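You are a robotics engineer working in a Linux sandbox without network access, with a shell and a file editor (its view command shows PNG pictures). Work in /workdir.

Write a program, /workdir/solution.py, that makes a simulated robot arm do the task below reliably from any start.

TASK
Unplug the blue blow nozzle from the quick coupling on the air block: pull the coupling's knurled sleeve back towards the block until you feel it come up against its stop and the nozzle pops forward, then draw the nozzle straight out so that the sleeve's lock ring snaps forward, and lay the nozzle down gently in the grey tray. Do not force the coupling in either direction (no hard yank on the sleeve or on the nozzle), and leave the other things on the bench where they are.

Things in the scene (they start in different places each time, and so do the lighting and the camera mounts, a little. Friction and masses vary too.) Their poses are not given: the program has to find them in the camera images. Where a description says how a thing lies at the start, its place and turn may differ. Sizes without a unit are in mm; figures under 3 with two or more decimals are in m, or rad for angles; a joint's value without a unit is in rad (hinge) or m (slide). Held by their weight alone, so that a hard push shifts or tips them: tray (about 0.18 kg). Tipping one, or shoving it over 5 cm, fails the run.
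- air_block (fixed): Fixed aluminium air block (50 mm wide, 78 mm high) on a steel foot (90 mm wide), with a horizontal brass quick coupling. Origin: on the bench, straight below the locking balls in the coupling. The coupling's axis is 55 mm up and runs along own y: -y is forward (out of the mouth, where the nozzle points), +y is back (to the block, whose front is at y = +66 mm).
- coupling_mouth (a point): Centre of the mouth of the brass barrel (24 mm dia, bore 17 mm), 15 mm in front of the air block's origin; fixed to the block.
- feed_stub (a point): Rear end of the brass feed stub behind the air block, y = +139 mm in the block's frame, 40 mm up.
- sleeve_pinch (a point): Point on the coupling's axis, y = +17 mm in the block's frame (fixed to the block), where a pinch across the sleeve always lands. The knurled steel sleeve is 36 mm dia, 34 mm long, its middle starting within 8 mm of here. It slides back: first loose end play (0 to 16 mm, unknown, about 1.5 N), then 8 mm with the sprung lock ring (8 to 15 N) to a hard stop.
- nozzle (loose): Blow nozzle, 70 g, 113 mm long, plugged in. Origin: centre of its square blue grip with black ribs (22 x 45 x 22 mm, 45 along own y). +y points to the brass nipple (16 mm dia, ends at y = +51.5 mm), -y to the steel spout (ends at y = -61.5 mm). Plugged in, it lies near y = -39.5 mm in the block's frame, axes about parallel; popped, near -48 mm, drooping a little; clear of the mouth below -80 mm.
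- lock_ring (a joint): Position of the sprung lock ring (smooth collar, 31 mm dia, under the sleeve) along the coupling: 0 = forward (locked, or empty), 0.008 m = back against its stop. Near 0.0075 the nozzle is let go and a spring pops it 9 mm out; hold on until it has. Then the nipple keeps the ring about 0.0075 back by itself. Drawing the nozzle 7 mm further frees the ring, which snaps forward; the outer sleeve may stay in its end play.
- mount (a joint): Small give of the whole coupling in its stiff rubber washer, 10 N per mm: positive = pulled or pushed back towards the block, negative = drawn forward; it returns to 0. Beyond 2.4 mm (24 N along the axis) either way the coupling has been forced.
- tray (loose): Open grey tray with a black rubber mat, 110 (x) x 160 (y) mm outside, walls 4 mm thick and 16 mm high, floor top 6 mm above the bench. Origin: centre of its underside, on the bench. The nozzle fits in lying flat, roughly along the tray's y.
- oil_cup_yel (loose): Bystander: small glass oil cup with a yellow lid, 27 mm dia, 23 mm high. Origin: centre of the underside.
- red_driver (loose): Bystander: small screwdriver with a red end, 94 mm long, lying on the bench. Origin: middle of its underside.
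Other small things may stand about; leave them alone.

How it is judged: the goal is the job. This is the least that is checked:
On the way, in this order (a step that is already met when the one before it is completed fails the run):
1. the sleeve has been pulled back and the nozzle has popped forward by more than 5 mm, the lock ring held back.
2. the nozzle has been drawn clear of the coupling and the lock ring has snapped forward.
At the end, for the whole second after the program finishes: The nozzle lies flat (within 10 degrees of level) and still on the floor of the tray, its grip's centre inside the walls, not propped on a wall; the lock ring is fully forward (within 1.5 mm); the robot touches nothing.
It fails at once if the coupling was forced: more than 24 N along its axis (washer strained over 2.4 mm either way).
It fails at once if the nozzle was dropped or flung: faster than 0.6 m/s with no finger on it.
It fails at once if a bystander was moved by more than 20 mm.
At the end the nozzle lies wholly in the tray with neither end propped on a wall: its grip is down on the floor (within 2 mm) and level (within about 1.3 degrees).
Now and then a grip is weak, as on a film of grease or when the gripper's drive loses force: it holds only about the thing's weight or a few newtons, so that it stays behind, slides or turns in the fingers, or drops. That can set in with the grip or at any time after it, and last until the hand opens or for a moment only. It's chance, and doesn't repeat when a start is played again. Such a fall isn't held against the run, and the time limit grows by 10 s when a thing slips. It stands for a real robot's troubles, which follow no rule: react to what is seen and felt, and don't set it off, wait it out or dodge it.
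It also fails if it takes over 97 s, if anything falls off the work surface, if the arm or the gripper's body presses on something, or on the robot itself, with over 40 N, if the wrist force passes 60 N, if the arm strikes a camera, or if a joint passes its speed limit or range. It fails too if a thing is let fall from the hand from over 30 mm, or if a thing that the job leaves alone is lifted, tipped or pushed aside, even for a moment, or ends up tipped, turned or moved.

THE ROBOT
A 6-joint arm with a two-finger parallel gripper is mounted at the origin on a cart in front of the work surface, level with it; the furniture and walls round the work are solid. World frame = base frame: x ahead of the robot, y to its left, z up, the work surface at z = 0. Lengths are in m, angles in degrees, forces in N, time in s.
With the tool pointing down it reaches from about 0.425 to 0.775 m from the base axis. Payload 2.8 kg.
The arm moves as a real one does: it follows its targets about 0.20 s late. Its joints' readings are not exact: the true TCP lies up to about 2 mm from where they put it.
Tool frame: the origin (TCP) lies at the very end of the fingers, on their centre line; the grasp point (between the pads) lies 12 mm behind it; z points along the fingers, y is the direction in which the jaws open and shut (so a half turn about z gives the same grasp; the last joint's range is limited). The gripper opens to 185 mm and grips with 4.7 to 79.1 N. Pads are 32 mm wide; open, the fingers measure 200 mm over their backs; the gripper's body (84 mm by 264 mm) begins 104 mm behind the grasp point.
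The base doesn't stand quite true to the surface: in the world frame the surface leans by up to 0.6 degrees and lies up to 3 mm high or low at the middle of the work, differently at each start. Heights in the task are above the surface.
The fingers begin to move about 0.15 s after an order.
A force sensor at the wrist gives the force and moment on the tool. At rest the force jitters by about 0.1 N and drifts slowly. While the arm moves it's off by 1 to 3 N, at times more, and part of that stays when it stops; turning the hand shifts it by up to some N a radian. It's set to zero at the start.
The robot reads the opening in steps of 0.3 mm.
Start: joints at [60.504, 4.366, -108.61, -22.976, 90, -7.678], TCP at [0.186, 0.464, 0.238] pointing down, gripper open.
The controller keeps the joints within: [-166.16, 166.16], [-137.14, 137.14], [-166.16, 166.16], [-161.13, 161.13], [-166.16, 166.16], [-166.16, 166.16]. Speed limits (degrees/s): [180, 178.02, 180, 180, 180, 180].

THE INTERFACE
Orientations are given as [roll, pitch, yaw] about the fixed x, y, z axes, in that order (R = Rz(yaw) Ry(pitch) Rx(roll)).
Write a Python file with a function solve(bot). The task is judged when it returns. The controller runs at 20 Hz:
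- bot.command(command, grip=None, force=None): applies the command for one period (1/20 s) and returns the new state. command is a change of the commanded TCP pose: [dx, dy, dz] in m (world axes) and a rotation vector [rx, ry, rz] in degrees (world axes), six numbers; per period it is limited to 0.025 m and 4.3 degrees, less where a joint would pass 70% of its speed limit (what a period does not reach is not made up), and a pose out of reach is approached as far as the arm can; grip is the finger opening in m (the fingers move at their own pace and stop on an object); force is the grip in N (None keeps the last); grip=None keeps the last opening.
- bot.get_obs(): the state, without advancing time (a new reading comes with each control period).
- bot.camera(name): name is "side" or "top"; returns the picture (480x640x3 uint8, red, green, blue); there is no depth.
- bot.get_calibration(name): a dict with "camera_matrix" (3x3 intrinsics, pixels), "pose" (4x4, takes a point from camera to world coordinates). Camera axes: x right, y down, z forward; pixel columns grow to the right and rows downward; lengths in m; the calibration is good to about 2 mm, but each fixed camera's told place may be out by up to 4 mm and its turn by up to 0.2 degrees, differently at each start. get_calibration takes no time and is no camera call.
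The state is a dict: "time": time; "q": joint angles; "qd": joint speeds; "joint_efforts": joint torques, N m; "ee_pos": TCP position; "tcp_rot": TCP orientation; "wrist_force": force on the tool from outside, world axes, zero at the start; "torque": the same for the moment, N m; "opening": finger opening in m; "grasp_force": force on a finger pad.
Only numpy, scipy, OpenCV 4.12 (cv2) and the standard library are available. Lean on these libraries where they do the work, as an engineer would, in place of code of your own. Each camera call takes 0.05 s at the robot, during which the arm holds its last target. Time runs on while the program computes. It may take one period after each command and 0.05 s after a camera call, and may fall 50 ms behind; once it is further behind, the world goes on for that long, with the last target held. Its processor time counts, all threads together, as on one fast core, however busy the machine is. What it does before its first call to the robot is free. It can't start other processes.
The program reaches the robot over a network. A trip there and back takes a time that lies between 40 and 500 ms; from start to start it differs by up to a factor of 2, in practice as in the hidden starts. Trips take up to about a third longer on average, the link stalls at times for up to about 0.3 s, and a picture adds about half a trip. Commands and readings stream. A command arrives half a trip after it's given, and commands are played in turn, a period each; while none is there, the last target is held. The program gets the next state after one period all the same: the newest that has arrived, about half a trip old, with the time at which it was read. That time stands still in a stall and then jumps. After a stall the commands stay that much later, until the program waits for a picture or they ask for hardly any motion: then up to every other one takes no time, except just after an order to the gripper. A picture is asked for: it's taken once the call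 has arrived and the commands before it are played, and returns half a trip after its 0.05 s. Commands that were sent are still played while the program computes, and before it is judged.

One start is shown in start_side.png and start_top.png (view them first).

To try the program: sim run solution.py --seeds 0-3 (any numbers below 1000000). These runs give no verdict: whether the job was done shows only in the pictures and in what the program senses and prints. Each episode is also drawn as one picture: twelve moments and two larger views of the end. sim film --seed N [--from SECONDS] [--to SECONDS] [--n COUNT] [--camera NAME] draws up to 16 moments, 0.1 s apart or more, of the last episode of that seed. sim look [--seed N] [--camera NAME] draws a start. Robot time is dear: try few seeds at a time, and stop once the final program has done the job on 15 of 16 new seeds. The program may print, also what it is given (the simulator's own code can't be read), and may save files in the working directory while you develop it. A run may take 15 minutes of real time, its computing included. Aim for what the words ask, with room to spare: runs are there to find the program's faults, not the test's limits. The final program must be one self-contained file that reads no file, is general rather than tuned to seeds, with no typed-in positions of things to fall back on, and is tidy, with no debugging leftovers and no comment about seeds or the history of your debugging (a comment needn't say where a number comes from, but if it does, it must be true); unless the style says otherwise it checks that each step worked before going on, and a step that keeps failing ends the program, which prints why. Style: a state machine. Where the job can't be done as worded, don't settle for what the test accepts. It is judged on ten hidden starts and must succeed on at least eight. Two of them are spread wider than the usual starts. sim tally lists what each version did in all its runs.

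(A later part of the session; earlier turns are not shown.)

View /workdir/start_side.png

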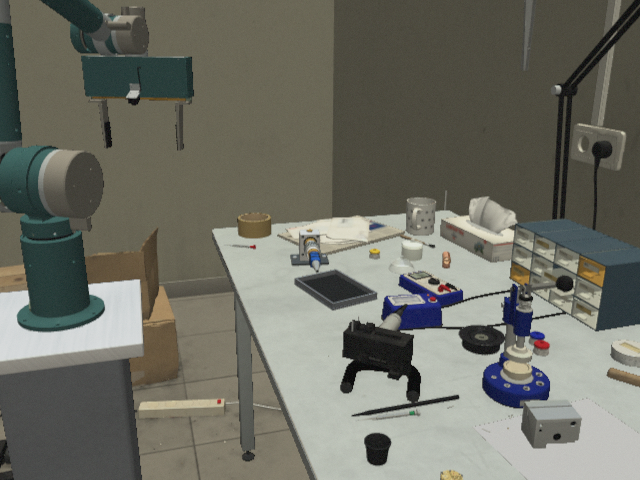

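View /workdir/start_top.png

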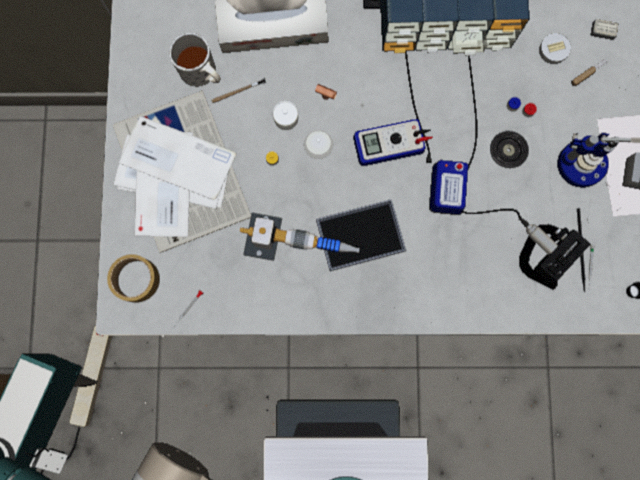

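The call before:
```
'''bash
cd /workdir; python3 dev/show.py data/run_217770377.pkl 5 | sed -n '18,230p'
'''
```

```text
85 4.58 TOUCH_BLOCK [ 0.52 90.66 31.44] [ 0.37 90.62 32.05] [-0.02 -0.04  0.09] 0.6 0.0
90 4.81 TOUCH_BLOCK [ 0.52 90.66 30.94] [ 0.36 90.63 31.58] [-0.24  0.06  0.13] 0.6 0.0
95 5.08 TOUCH_BLOCK [ 0.52 90.66 30.44] [ 0.36 90.64 31.04] [-0.22  0.17  0.2 ] 0.6 0.0
100 5.33 TOUCH_BLOCK [ 0.52 90.66 29.94] [ 0.36 90.64 30.54] [-0.23  0.17  0.16] 0.6 0.0
105 5.59 TOUCH_BLOCK [ 0.52 90.66 29.44] [ 0.33 90.63 30.  ] [-0.13  0.04  0.22] 0.6 0.0
110 5.83 TOUCH_BLOCK [ 0.52 90.66 28.94] [ 0.39 90.62 29.58] [-0.27 -0.21  0.32] 0.6 0.0
115 6.09 TOUCH_BLOCK [ 0.52 90.66 28.44] [ 0.36 90.61 29.03] [-0.24  0.05  0.16] 0.6 0.0
120 6.33 TOUCH_BLOCK [ 0.52 90.66 27.94] [ 0.35 90.62 28.53] [-0.39  0.25  0.09] 0.6 0.0
125 6.55 TOUCH_BLOCK [ 0.52 90.66 27.44] [ 0.37 90.63 28.12] [-0.21  0.08  0.2 ] 0.6 0.0
130 6.83 TOUCH_BLOCK [ 0.52 90.66 26.94] [ 0.37 90.62 27.54] [-0.22  0.01  0.07] 0.6 0.0
135 7.06 TOUCH_BLOCK [ 0.52 90.66 26.44] [ 0.36 90.62 27.09] [-0.1   0.    0.12] 0.6 0.0
140 7.31 TOUCH_BLOCK [ 0.52 90.66 25.94] [ 0.39 90.61 26.61] [-0.22 -0.02  0.37] 0.6 0.0
145 7.58 TOUCH_BLOCK [ 0.52 90.66 25.44] [ 0.37 90.63 26.08] [-0.27 -0.09  0.23] 0.6 0.0
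150 7.84 TOUCH_BLOCK [ 0.52 90.66 24.94] [ 0.39 90.63 25.55] [-0.23  0.09  0.31] 0.6 0.0
155 8.08 TOUCH_BLOCK [ 0.52 90.66 24.44] [ 0.36 90.64 25.04] [-0.17 -0.15  0.38] 0.6 0.0
160 8.33 TOUCH_BLOCK [ 0.52 90.66 23.94] [ 0.39 90.63 24.58] [-0.17 -0.13  0.29] 0.6 0.0
165 8.56 TOUCH_BLOCK [ 0.52 90.66 23.44] [ 0.34 90.62 24.06] [-0.3  -0.15  0.2 ] 0.6 0.0
170 8.83 TOUCH_BLOCK [ 0.52 90.66 23.69] [ 0.41 90.63 23.71] [-4.32 -0.51  5.64] 0.6 2.6
175 9.09 PINCH_SLEEVE [ 0.52 90.66 39.55] [ 0.44 90.62 23.66] [-11.01  -1.4   14.13] 0.6 6.9
180 9.33 PINCH_SLEEVE [ 0.52 90.66 48.19] [-0.01 90.59 23.74] [ 1.41 -0.41  2.01] 0.6 1.4
185 9.57 PINCH_SLEEVE [ 0.69 87.76 55.69] [-0.61 90.56 35.8 ] [0.3  0.43 1.29] 0.6 0.0
190 9.83 PINCH_SLEEVE [ 1.6  60.14 55.69] [ 0.07 90.62 48.76] [ 0.04 -0.26  0.39] 40.9 0.0
195 10.08 PINCH_SLEEVE [ 0.74 26.19 55.69] [ 1.46 84.38 55.42] [ 0.22  0.45 -0.01] 64.9 0.0
200 10.34 PINCH_SLEEVE [-0.   15.25 55.25] [ 2.09 55.   55.74] [ 0.3  -0.73  0.2 ] 64.9 0.0
205 10.58 PINCH_SLEEVE [-0.   15.25 40.97] [ 0.44 25.63 55.21] [ 0.1  -0.44 -0.03] 64.9 0.0
210 10.82 PINCH_SLEEVE [-0.   15.25 15.21] [ 0.59 16.2  55.39] [-0.35  0.15  0.52] 64.9 0.0
215 11.08 PINCH_SLEEVE [-0.   15.25 -5.39] [ 0.43 15.56 38.93] [-0.99  0.02  1.05] 64.9 0.0
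220 11.34 PINCH_SLEEVE [-0.   15.25 -9.31] [-0.11 15.53 12.69] [-0.03  0.64  0.13] 64.9 0.0
225 11.59 PINCH_SLEEVE [-0.   15.25 -9.31] [-0.62 15.45 -5.77] [-0.59  0.09 -0.35] 64.9 0.0
230 11.83 PINCH_SLEEVE [-0.   15.25 -9.31] [ 0.04 15.25 -8.91] [-0.25 -0.11  0.21] 64.9 0.0
235 12.09 PINCH_SLEEVE [ 0.1  15.21 -9.02] [-0.01 15.21 -9.36] [ 0.13 -0.16 -0.02] 64.9 0.0
240 12.34 PINCH_SLEEVE [ 0.1  15.21 -9.02] [-0.1  15.2  -9.58] [ 0.   -0.15 -0.03] 64.9 0.0
245 12.58 PINCH_SLEEVE [ 0.1  15.21 -9.02] [ 0.46 15.18 -9.23] [ 9.66  0.34 -5.76] 34.6 5.6
250 12.83 PINCH_SLEEVE [ 0.1  15.21 -9.02] [ 0.44 15.15 -9.29] [ 9.37  0.27 -4.06] 34.6 5.0
255 13.08 PINCH_SLEEVE [ 0.1  15.21 -9.02] [ 0.46 15.16 -9.29] [ 9.39  0.3  -3.96] 34.6 5.0
260 13.31 PINCH_SLEEVE [ 0.51 15.23 -9.16] [ 0.27 15.15 -9.39] [-0.05  0.12 -0.27] 43.7 0.0
265 13.59 PINCH_SLEEVE [ 0.27 15.15 -9.4 ] [ 0.29 15.17 -9.39] [ 0.02 -0.12  0.05] 44.6 0.0
270 13.82 PINCH_SLEEVE [ 0.27 15.15 -9.4 ] [ 0.05 15.17 -9.94] [ 0.1  -0.06 -0.54] 44.6 0.0
275 14.09 PINCH_SLEEVE [ 0.27 15.15 -9.4 ] [ -0.07  15.19 -10.39] [ 9.81  0.19 -4.21] 35.6 5.0
280 14.33 PINCH_SLEEVE [ 0.27 15.15 -9.4 ] [ -0.06  15.22 -10.4 ] [ 9.96 -0.1  -5.06] 35.6 5.0
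285 14.59 PINCH_SLEEVE [ 0.27 15.15 -9.4 ] [ -0.05  15.2  -10.4 ] [ 9.99  0.08 -5.03] 35.6 5.0
290 14.83 PINCH_SLEEVE [ 0.59 15.2  -9.35] [ -0.25  15.22 -10.53] [ 0.1  -0.05  0.05] 44.9 0.0
295 15.08 PINCH_SLEEVE [ 0.91 15.25 -9.31] [ -0.47  15.21 -10.71] [-0.1  -0.2  -0.18] 45.6 0.0
300 15.33 PINCH_SLEEVE [ 0.91 15.25 -9.31] [ 0.97 15.12 -9.84] [-0.04 -0.1  -0.29] 45.6 0.0
305 15.53 PINCH_SLEEVE [  1.13  15.1  -10.02] [  1.15  15.12 -10.01] [-0.03  0.07 -0.12] 45.6 0.0
310 15.81 PINCH_SLEEVE [  1.13  15.1  -10.02] [ 1.26 15.09 -9.94] [-0.02  0.14  0.01] 45.6 0.0
315 16.08 PINCH_SLEEVE [  1.13  15.1  -10.02] [ 1.29 15.1  -9.92] [-0.08 -0.03 -0.09] 34.6 5.0
320 16.33 PINCH_SLEEVE [  1.13  15.1  -10.02] [ 1.29 15.09 -9.94] [ 0.06  0.04 -0.09] 34.6 5.0
325 16.59 PULL_SLEEVE [  1.13  15.52 -10.03] [ 1.31 15.1  -9.9 ] [ 0.53  0.01 -0.49] 34.6 40.0
330 16.84 PULL_SLEEVE [  1.14  16.57 -10.03] [ 1.3  15.1  -9.94] [ 0.5  -0.01 -0.54] 34.6 40.0
335 17.07 PULL_SLEEVE [  1.15  17.62 -10.04] [ 1.31 15.15 -9.92] [ 1.04 -0.57 -1.1 ] 34.6 40.0
340 17.33 PULL_SLEEVE [  1.17  18.6  -10.07] [ 1.33 16.55 -9.86] [ 1.09 -1.49 -2.92] 34.6 40.0
345 17.58 PULL_SLEEVE [  1.19  19.57 -10.12] [ 1.29 17.9  -9.84] [ 1.97 -1.48 -4.  ] 34.6 40.0
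350 17.83 PULL_SLEEVE [  1.22  20.55 -10.18] [ 1.29 18.94 -9.9 ] [ 0.94 -1.24 -2.18] 34.6 40.0
355 18.07 PULL_SLEEVE [  1.22  21.52 -10.2 ] [ 1.31 19.87 -9.95] [-0.43 -1.31 -0.09] 34.6 40.0
360 18.32 PULL_SLEEVE [  1.21  22.5  -10.19] [ 1.36 20.82 -9.96] [-1.81 -1.57  1.7 ] 34.6 40.0
365 18.58 PULL_SLEEVE [  1.17  23.46 -10.16] [ 1.37 21.84 -9.98] [-2.69 -1.55  2.83] 34.6 40.0
370 18.84 PULL_SLEEVE [  1.13  24.42 -10.11] [  1.39  22.69 -10.  ] [-2.78 -2.97  2.69] 34.6 40.0
375 19.08 PULL_SLEEVE [  1.09  25.27 -10.08] [  1.38  23.03 -10.01] [-2.09 -5.45  1.2 ] 34.6 40.0
380 19.32 PULL_SLEEVE [  1.07  25.99 -10.07] [  1.37  23.28 -10.01] [-1.22 -7.21 -0.4 ] 34.6 40.0
385 19.59 PULL_SLEEVE [  1.05  26.62 -10.09] [  1.36  23.51 -10.04] [-0.09 -8.91 -1.46] 34.6 40.0
390 19.82 PULL_SLEEVE [  1.06  27.19 -10.12] [  1.33  23.9  -10.06] [ 0.49 -9.32 -2.47] 34.6 40.0
395 20.07 PULL_SLEEVE [  1.07  27.75 -10.16] [ 1.35 24.41 -9.99] [ 0.9  -9.71 -3.57] 34.6 40.0
400 20.32 PULL_SLEEVE [  1.08  28.28 -10.21] [  1.37  24.82 -10.07] [-0.08 -9.81 -1.33] 34.6 40.0
405 20.59 PULL_SLEEVE [  1.08  28.82 -10.23] [  1.38  25.43 -10.08] [-0.39 -9.78 -0.53] 34.6 40.0
410 20.84 PULL_SLEEVE [  1.07  29.37 -10.23] [  1.39  26.04 -10.09] [-0.82 -9.38  0.12] 34.6 40.0
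415 21.08 PULL_SLEEVE [  1.06  29.93 -10.23] [  1.39  26.58 -10.09] [-1.01 -9.25  0.19] 34.6 40.0
420 21.34 PULL_SLEEVE [  1.05  30.49 -10.23] [  1.4   27.1  -10.08] [-1.   -9.4   0.04] 34.6 40.0
425 21.58 PULL_SLEEVE [  1.03  31.04 -10.23] [  1.41  27.62 -10.07] [-0.88 -9.63  0.05] 34.6 40.0
430 21.82 PULL_SLEEVE [  1.02  31.58 -10.23] [  1.39  28.14 -10.1 ] [-0.81 -9.63  0.08] 34.6 40.0
435 22.09 PULL_SLEEVE [  1.    32.13 -10.23] [  1.4   28.82 -10.07] [-0.84 -8.95 -0.15] 34.6 40.0
440 22.30 PULL_SLEEVE [  0.99  32.73 -10.23] [  1.37  29.44 -10.1 ] [-0.63 -8.79 -0.3 ] 34.6 40.0
445 22.57 PULL_SLEEVE [  0.98  33.3  -10.24] [  1.39  29.85 -10.08] [-0.69 -9.7  -0.38] 34.6 40.0
450 22.83 PULL_SLEEVE [  0.97  33.81 -10.25] [  1.39  30.08 -10.09] [ -0.57 -10.57  -0.7 ] 34.6 40.0
455 23.06 PULL_SLEEVE [  0.97  34.04 -10.26] [  1.4   30.33 -10.09] [  0.02 -11.04  -1.11] 34.6 40.0
460 23.32 PULL_SLEEVE [  0.97  34.26 -10.28] [  1.38  30.57 -10.09] [  0.5  -11.71  -2.13] 34.6 40.0
465 23.59 PULL_SLEEVE [  0.99  34.49 -10.31] [  1.36  30.73 -10.1 ] [  0.85 -12.02  -2.59] 34.6 40.0
470 23.84 PULL_SLEEVE [  1.    34.71 -10.35] [  1.4   30.83 -10.14] [ -0.07 -12.4   -0.46] 34.6 40.0
475 24.07 PULL_SLEEVE [  1.    34.94 -10.36] [  1.41  30.92 -10.16] [ -0.28 -12.55  -0.02] 34.6 40.0
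480 24.33 PULL_SLEEVE [  0.99  35.16 -10.35] [  1.42  31.07 -10.17] [ -0.7  -12.85   0.43] 34.6 40.0
485 24.59 PULL_SLEEVE [  0.98  35.39 -10.35] [  1.43  31.2  -10.17] [ -0.74 -13.12   0.18] 34.6 40.0
490 24.84 PULL_SLEEVE [  0.97  35.61 -10.34] [  1.41  31.38 -10.19] [ -0.7  -13.29   0.31] 34.6 40.0
495 25.08 PULL_SLEEVE [  0.96  35.84 -10.34] [  1.41  31.51 -10.17] [ -0.26 -13.42   0.03] 34.6 40.0
500 25.33 PULL_SLEEVE [  0.95  36.06 -10.34] [  1.41  31.67 -10.19] [ -0.29 -13.61  -0.14] 34.6 40.0
505 25.59 PULL_SLEEVE [  0.95  36.29 -10.35] [  1.42  31.85 -10.19] [ -0.4  -13.63  -0.27] 34.6 40.0
510 25.82 PULL_SLEEVE [  0.94  36.51 -10.35] [  1.41  32.02 -10.19] [ -0.32 -13.94  -0.26] 34.6 40.0
515 26.09 PULL_SLEEVE [  0.94  36.74 -10.36] [  1.44  32.19 -10.16] [ -0.25 -14.11  -0.32] 34.6 40.0
520 26.34 PULL_SLEEVE [  0.93  36.96 -10.36] [  1.41  32.38 -10.19] [ -0.22 -14.11  -0.35] 34.6 40.0
525 26.57 PULL_SLEEVE [  0.93  37.19 -10.37] [  1.4   32.45 -10.2 ] [ -0.29 -14.64  -0.55] 34.6 40.0
530 26.80 PULL_SLEEVE [  0.93  37.41 -10.38] [  1.43  32.5  -10.18] [ -0.43 -15.05  -0.5 ] 34.6 40.0
535 27.08 PULL_SLEEVE [  0.92  37.59 -10.38] [  1.43  32.57 -10.2 ] [ -0.26 -15.58  -0.67] 34.6 40.0
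540 27.34 PULL_SLEEVE [  0.92  37.82 -10.39] [  1.45  32.63 -10.2 ] [ -0.17 -15.8   -0.65] 34.6 40.0
545 27.59 PULL_SLEEVE [  0.91  38.03 -10.41] [  1.44  32.69 -10.23] [ -0.23 -16.29  -0.83] 34.6 40.0
550 27.82 PULL_SLEEVE [  0.91  38.15 -10.41] [  1.43  32.72 -10.24] [ -0.26 -16.58  -0.71] 34.6 40.0
555 28.09 PULL_SLEEVE [  0.91  38.15 -10.41] [  1.44  32.77 -10.24] [ -0.31 -16.95  -0.7 ] 34.6 40.0
560 28.81 PULL_SLEEVE [  1.19  35.35 -10.33] [  1.43  32.8  -10.25] [ -0.25 -17.29  -0.7 ] 34.6 40.0
565 29.06 PULL_SLEEVE [  1.28  34.41 -10.3 ] [  1.45  32.83 -10.24] [ -0.31 -17.1   -0.79] 34.6 40.0
570 29.31 PULL_SLEEVE [  1.28  34.41 -10.3 ] [  1.4   32.84 -10.28] [ -0.44 -17.08   0.67] 34.6 40.0
575 29.55 GRIP_NOZZLE [ 1.28 28.59 -9.86] [  1.44  35.8  -10.3 ] [0.04 0.14 0.25] 51.5 0.0
580 29.81 GRIP_NOZZLE [ 1.28  7.81 -8.31] [  1.3   35.74 -10.43] [-0.21  0.45  0.08] 52.1 0.0
585 30.05 GRIP_NOZZLE [  1.29 -18.98  -6.3 ] [  1.95  25.96 -10.47] [-0.22  0.59  0.22] 52.1 0.0
590 30.30 GRIP_NOZZLE [  1.29 -39.76  -4.74] [ 3.15  3.4  -7.18] [0.37 0.42 0.51] 52.1 0.0
595 30.54 GRIP_NOZZLE [  1.29 -45.58  -4.31] [  1.89 -20.14  -5.9 ] [-0.16 -0.23 -0.09] 52.1 0.0
600 30.79 GRIP_NOZZLE [  1.29 -45.58  -4.31] [  0.55 -38.87  -5.26] [-0.54 -0.58  0.73] 52.1 0.0
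605 31.06 GRIP_NOZZLE [  1.29 -45.58  -4.31] [ -0.14 -44.47  -5.26] [-0.16  0.02  0.11] 52.1 0.0
610 31.31 GRIP_NOZZLE [  1.29 -45.58  -4.31] [  0.79 -44.96  -4.62] [-0.09  0.    0.14] 52.1 0.0
615 31.56 GRIP_NOZZLE [  1.29 -45.58  -4.31] [  1.26 -45.23  -4.3 ] [-0.04 -0.01  0.3 ] 52.1 0.0
620 31.79 GRIP_NOZZLE [  1.26 -45.23  -4.3 ] [  1.39 -45.3   -4.21] [-0.14  0.03 -0.02] 52.1 0.0
625 32.05 GRIP_NOZZLE [  1.26 -45.23  -4.3 ] [  1.4  -45.34  -4.22] [-0.21  0.09 -0.1 ] 43.1 0.0
630 32.28 GRIP_NOZZLE [  1.26 -45.23  -4.3 ] [  1.47 -45.42  -4.16] [ 0.02 -1.65 -0.47] 21.8 19.9
635 32.56 DRAW_NOZZLE [  1.26 -46.07  -4.31] [  1.47 -45.59  -4.14] [-0.01 -1.22 -0.52] 21.8 19.9
640 32.80 DRAW_NOZZLE [  1.26 -47.12  -4.32] [  1.47 -45.66  -4.16] [-0.04 -0.6  -0.4 ] 21.8 19.9
645 33.06 DRAW_NOZZLE [  1.26 -48.14  -4.32] [  1.47 -45.97  -4.15] [ 0.37  1.43 -0.81] 21.8 19.9
650 33.31 DRAW_NOZZLE [  1.27 -49.05  -4.34] [  1.47 -46.43  -4.18] [ 0.57  4.38 -1.26] 21.8 19.9
655 33.54 DRAW_NOZZLE [  1.27 -49.9   -4.36] [  1.45 -47.69  -4.15] [ 0.21  3.94 -1.82] 21.8 19.9
660 33.79 DRAW_NOZZLE [  1.28 -50.74  -4.39] [  1.4  -48.69  -4.16] [ 0.93  3.71 -1.69] 21.8 19.9
665 34.06 DRAW_NOZZLE [  1.28 -51.63  -4.42] [  1.44 -50.47  -4.02] [ 0.05  1.53 -2.71] 21.8 19.9
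670 34.30 DRAW_NOZZLE [  1.28 -52.66  -4.47] [  1.36 -52.23  -3.92] [-0.05 -0.02 -2.94] 21.8 19.9
675 34.53 DRAW_NOZZLE [  1.28 -53.71  -4.52] [  1.43 -52.19  -3.94] [-0.27  0.08 -3.72] 21.8 19.9
680 34.78 DRAW_NOZZLE [  1.28 -54.73  -4.58] [  1.45 -52.63  -3.95] [-0.14  0.86 -4.23] 21.8 19.9
685 35.05 DRAW_NOZZLE [  1.28 -55.6   -4.63] [  1.54 -53.85  -3.82] [-0.57  1.2  -5.74] 21.8 19.9
690 35.30 DRAW_NOZZLE [  1.28 -57.8   -4.63] [  1.67 -55.02  -4.07] [-0.53  0.78 -2.99] 21.8 19.9
695 35.54 DRAW_NOZZLE [  1.28 -62.    -4.63] [  1.64 -56.02  -4.24] [-0.21  0.35 -1.78] 21.8 19.9
700 35.80 DRAW_NOZZLE [  1.28 -65.95  -4.63] [  1.63 -58.55  -4.3 ] [-0.08  0.47 -1.17] 21.8 19.9
705 36.06 DRAW_NOZZLE [  1.28 -67.56  -4.63] [  1.72 -62.83  -4.27] [-0.23  0.26 -1.5 ] 21.8 19.9
710 36.29 DRAW_NOZZLE [  1.28 -67.56  -4.63] [  2.01 -66.27  -4.02] [ 0.12  0.28 -0.55] 21.8 19.9
715 37.00 DRAW_NOZZLE [  1.28 -70.54  -4.63] [  1.51 -67.63  -4.44] [-0.09 -0.06 -0.83] 21.8 19.9
720 37.23 DRAW_NOZZLE [  1.28 -79.34  -4.63] [  1.45 -67.87  -4.49] [-0.01  0.11 -0.59] 21.8 19.9
725 37.49 DRAW_NOZZLE [  1.28 -85.36  -4.63] [  1.57 -72.88  -4.4 ] [ 0.24  0.29 -0.68] 21.8 19.9
730 37.74 DRAW_NOZZLE [  1.28 -85.56  -4.63] [  1.47 -80.77  -4.48] [ 0.09  0.06 -0.98] 21.8 19.9
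735 38.43 CARRY [  1.28 -85.56  -1.08] [  1.46 -85.58  -4.47] [ 0.07  0.09 -0.65] 21.8 19.9
740 38.67 CARRY [  1.28 -85.56  22.15] [  1.49 -85.61  -4.45] [ 0.12  0.15 -0.74] 21.8 19.9
745 38.92 CARRY [  0.73 -87.4   25.69] [ -0.31 -85.22   0.58] [-0.33  0.32 -2.04] 21.8 19.9
750 39.19 CARRY [ -2.69 -98.44  25.69] [  2.48 -85.95  23.77] [0.39 0.25 0.18] 21.8 19.9
755 39.44 CARRY [  -9.61 -118.52   25.69] [  0.74 -89.92  25.71] [-0.15  0.64 -0.93] 21.8 19.9
760 39.69 CARRY [ -20.53 -145.86   25.69] [  -2.4  -102.91   26.73] [ 0.32 -0.05 -0.42] 21.8 19.9
765 39.85 CARRY [ -35.8  -178.05   25.69] [  -8.33 -115.02   25.57] [-0.5   0.43 -0.6 ] 21.8 19.9
770 40.19 CARRY [ -55.27 -212.36   25.69] [ -21.44 -148.32   25.8 ] [-0.08  0.48 -0.95] 21.8 19.9
775 40.43 CARRY [ -78.1  -246.08   25.69] [ -33.37 -173.7    25.81] [ 0.09 -0.37 -0.75] 21.8 19.9
780 40.69 CARRY [-102.76 -276.88   25.69] [ -52.7  -208.61   25.87] [-0.82 -0.56 -1.32] 21.8 19.9
785 40.93 CARRY [-127.23 -303.06   25.69] [ -74.29 -241.27   25.88] [-0.96 -0.71 -0.37] 21.8 19.9
790 41.19 CARRY [-149.25 -323.64   25.69] [ -99.52 -273.46   25.86] [-0.08 -0.98 -0.93] 21.8 19.9
795 41.43 CARRY [-166.7  -338.25   25.69] [-123.18 -299.31   25.87] [-1.03 -0.94  0.02] 21.8 19.9
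800 41.67 CARRY [-177.9  -346.91   25.69] [-144.09 -319.33   25.86] [-0.96 -0.41 -1.45] 21.8 19.9
805 41.92 CARRY [-181.76 -349.77   25.69] [-162.56 -335.15   25.86] [-1.32 -0.97 -0.03] 21.8 19.9
810 42.18 CARRY [-181.76 -349.77   25.69] [-175.74 -345.49   25.83] [-1.27 -1.33 -0.51] 21.8 19.9
815 42.84 CARRY [-180.21 -346.55   25.69] [-181.47 -349.79   25.83] [-1.09 -1.07 -0.74] 21.8 19.9
820 43.10 LAY_DOWN [-178.66 -343.33   25.06] [-181.59 -349.73   25.81] [-1.23 -1.05 -0.77] 21.8 19.9
825 43.33 LAY_DOWN [-178.66 -343.33   18.21] [-180.82 -346.96   25.84] [-1.25 -1.12 -0.85] 21.8 19.9
830 43.58 LAY_DOWN [-178.66 -343.33    5.46] [-178.31 -344.61   26.32] [-1.17 -1.13 -0.16] 21.8 19.9
835 43.84 LAY_DOWN [-178.66 -343.33  -10.  ] [-178.2  -343.86   17.64] [-1.09 -0.74 -0.66] 21.8 19.9
840 44.10 LAY_DOWN [-178.66 -343.33  -24.28] [-178.41 -343.51    3.2 ] [-1.36 -1.43 -0.37] 21.8 19.9
845 44.33 LAY_DOWN [-178.66 -343.33  -33.8 ] [-178.47 -343.41  -11.19] [-1.14 -0.95 -0.69] 21.8 19.9
850 44.58 LAY_DOWN [-178.66 -343.33  -36.31] [-178.52 -343.36  -24.5 ] [-1.06 -1.38 -0.82] 21.8 19.9
855 44.84 LAY_DOWN [-178.66 -343.33  -36.31] [-178.56 -343.34  -33.8 ] [-0.9  -1.4  -0.91] 22.2 4.9
860 45.10 LAY_DOWN [-178.66 -343.33  -36.31] [-178.4  -343.53  -35.78] [-1.61 -0.69  0.29] 22.2 5.0
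865 45.35 LAY_DOWN [-178.36 -343.55  -36.1 ] [-178.33 -343.58  -35.87] [-0.04  0.53  1.62] 22.2 5.0
870 45.59 LAY_DOWN [-178.36 -343.55  -36.5 ] [-178.44 -343.46  -36.18] [ 0.55 -0.29 -0.22] 21.8 5.0
875 45.85 LAY_DOWN [-178.36 -343.55  -36.9 ] [-178.39 -343.53  -36.5 ] [ 0.1  -0.1  -0.31] 21.8 5.0
880 46.10 LAY_DOWN [-178.36 -343.55  -37.3 ] [-178.43 -343.46  -36.87] [ 0.57 -0.27  0.43] 21.8 5.0
885 46.34 LAY_DOWN [-178.36 -343.55  -37.7 ] [-178.44 -343.46  -37.27] [ 0.12 -0.29  0.38] 21.8 5.0
890 46.60 LAY_DOWN [-178.36 -343.55  -38.1 ] [-178.42 -343.5   -37.71] [-0.44 -0.11  0.55] 21.8 5.0
895 46.84 LAY_DOWN [-178.36 -343.55  -38.5 ] [-178.45 -343.44  -38.08] [ 0.61 -0.53  0.47] 21.8 5.0
900 47.09 LAY_DOWN [-178.36 -343.55  -38.9 ] [-178.45 -343.43  -38.5 ] [ 0.68 -0.57  0.56] 21.8 5.0
905 47.33 LAY_DOWN [-178.36 -343.55  -39.3 ] [-178.45 -343.43  -38.89] [ 0.47 -0.5   0.65] 21.8 5.0
910 47.59 LAY_DOWN [-178.36 -343.55  -39.7 ] [-178.46 -343.41  -39.32] [ 0.43 -0.61  0.59] 21.8 5.0
915 47.83 LAY_DOWN [-178.36 -343.55  -40.1 ] [-178.46 -343.42  -39.67] [ 0.52 -0.58  0.57] 21.8 5.0
920 48.10 LAY_DOWN [-178.36 -343.55  -40.5 ] [-178.47 -343.42  -40.12] [ 0.57 -0.43  0.67] 21.8 5.0
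925 48.35 LAY_DOWN [-178.36 -343.55  -40.9 ] [-178.46 -343.43  -40.52] [ 0.68 -0.53  0.55] 21.8 5.0
930 48.58 LAY_DOWN [-178.36 -343.55  -41.3 ] [-178.47 -343.43  -40.89] [ 0.62 -0.51  0.64] 21.8 5.0
935 48.85 LAY_DOWN [-178.36 -343.55  -41.7 ] [-178.46 -343.43  -41.31] [ 0.57 -0.48  0.65] 21.8 5.0
940 49.06 LAY_DOWN [-178.36 -343.55  -42.1 ] [-178.46 -343.45  -41.64] [ 0.53 -0.57  0.78] 21.8 5.0
945 49.34 LAY_DOWN [-178.36 -343.55  -42.5 ] [-178.45 -343.41  -42.12] [ 0.46 -0.44  0.54] 21.8 5.0
950 49.59 LAY_DOWN [-178.36 -343.55  -42.9 ] [-178.48 -343.42  -42.52] [ 0.31 -0.48  0.49] 21.8 5.0
955 49.85 LAY_DOWN [-178.36 -343.55  -43.3 ] [-178.48 -343.42  -42.93] [ 0.35 -0.49  0.65] 21.8 5.0
960 50.10 LAY_DOWN [-178.36 -343.55  -43.7 ] [-178.46 -343.42  -43.33] [ 0.42 -0.48  0.66] 21.8 5.0
965 50.33 LAY_DOWN [-178.36 -343.55  -44.1 ] [-178.47 -343.44  -43.7 ] [ 0.22 -0.38  0.7 ] 21.8 5.0
970 50.59 LAY_DOWN [-178.36 -343.55  -44.5 ] [-178.48 -343.41  -44.13] [ 0.1  -0.53  0.81] 21.8 5.0
975 50.85 LAY_DOWN [-178.36 -343.55  -44.9 ] [-178.5  -343.43  -44.53] [ 0.36 -0.43  0.78] 21.8 5.0
980 51.10 LAY_DOWN [-178.36 -343.55  -45.3 ] [-178.46 -343.42  -44.92] [ 0.24 -0.26  0.72] 21.8 5.0
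985 51.34 LAY_DOWN [-178.36 -343.55  -45.7 ] [-178.47 -343.41  -45.31] [ 0.1  -0.28  0.62] 21.8 5.0
990 51.60 LAY_DOWN [-178.36 -343.55  -46.1 ] [-178.49 -343.41  -45.74] [-0.09 -0.19  0.56] 21.8 5.0
995 51.85 LAY_DOWN [-178.36 -343.55  -46.5 ] [-178.47 -343.44  -46.11] [ 0.13 -0.31  0.71] 21.8 5.0
1000 52.08 LAY_DOWN [-178.36 -343.55  -46.9 ] [-178.47 -343.4   -46.49] [-0.02 -0.28  0.41] 21.8 5.0
1005 52.34 LAY_DOWN [-178.36 -343.55  -47.3 ] [-178.47 -343.41  -46.91] [ 0.09 -0.22  0.52] 21.8 5.0
1010 52.60 LAY_DOWN [-178.36 -343.55  -47.7 ] [-178.48 -343.43  -47.32] [-0.15 -0.19  0.59] 21.8 5.0
1015 52.84 LAY_DOWN [-178.36 -343.55  -48.1 ] [-178.38 -343.56  -47.54] [-0.27  0.33  2.82] 21.8 6.1
1020 53.09 LAY_DOWN [-178.36 -343.55  -47.54] [-178.13 -343.86  -47.57] [-0.5   0.81  7.09] 21.8 8.0
1025 53.33 LAY_DOWN [-178.36 -343.55  -47.54] [-178.03 -343.97  -47.59] [-0.51  0.87  8.34] 21.8 8.7
1030 53.60 INSPECT [-178.36 -343.55  -47.26] [-177.97 -344.    -47.55] [ 2.13 -0.79  7.26] 28.4 3.5
1035 53.85 INSPECT [-178.36 -343.55  -37.68] [-177.93 -344.05  -47.51] [ 2.81 -1.42  8.97] 41.8 4.5
1040 54.09 INSPECT [-178.36 -343.55  -16.92] [-178.19 -343.81  -47.45] [ 0.8  -1.59  1.05] 41.8 0.5
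1045 54.35 INSPECT [-178.36 -343.55    9.47] [-180.39 -341.07  -37.65] [ 0.46 -0.16 -0.78] 41.8 0.0
1050 54.58 INSPECT [-178.36 -343.55   34.42] [-179.85 -341.74  -17.97] [ 0.07 -0.77 -0.45] 41.8 0.0
1055 54.83 INSPECT [-178.36 -343.55   51.23] [-179.66 -341.98    8.72] [ 0.28 -0.68  0.09] 41.8 0.0
1060 55.09 INSPECT [-178.04 -343.23   55.76] [-179.49 -342.16   33.77] [-0.31 -0.16  0.49] 41.8 0.0
1065 55.34 INSPECT [-166.99 -331.73   58.2 ] [-179.04 -342.76   49.95] [ 0.45 -0.51  0.49] 41.8 0.0
1070 55.59 INSPECT [-142.5  -303.21   63.93] [-177.16 -341.43   54.7 ] [ 0.01 -0.65  0.16] 41.8 0.0
1075 55.83 INSPECT [-110.07 -257.03   72.51] [-165.13 -329.05   57.85] [ 0.23 -1.31 -0.08] 41.8 0.0
1080 56.08 INSPECT [ -77.25 -194.02   83.26] [-140.23 -299.89   63.96] [ 0.6  -0.84 -0.24] 41.8 0.0
1085 56.33 INSPECT [ -51.67 -117.95   95.35] [-109.22 -255.15   72.23] [ 0.44 -0.95 -0.19] 41.8 0.0
1090 56.59 INSPECT [-38.65 -35.66 107.83] [ -74.87 -187.83   83.68] [ 0.52 -0.71 -0.4 ] 41.8 0.0
1095 56.83 INSPECT [-39.38  44.19 119.72] [ -50.97 -114.3    95.34] [1.52 0.97 0.34] 41.8 0.0
1100 57.08 INSPECT [-50.62 113.33 130.1 ] [-38.61 -32.49 107.71] [1.31 0.88 0.37] 41.8 0.0
1105 57.32 INSPECT [-66.07 165.7  138.16] [-39.3   41.59 118.79] [ 2.27  2.29 -0.85] 41.8 0.0
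1110 57.60 INSPECT [-78.82 197.95 143.25] [-52.09 118.87 130.46] [ 1.34  2.29 -0.4 ] 41.8 0.0
1115 57.85 INSPECT [-83.7  208.79 145.  ] [-67.41 169.07 138.18] [2.17 2.71 0.63] 41.8 0.0
```

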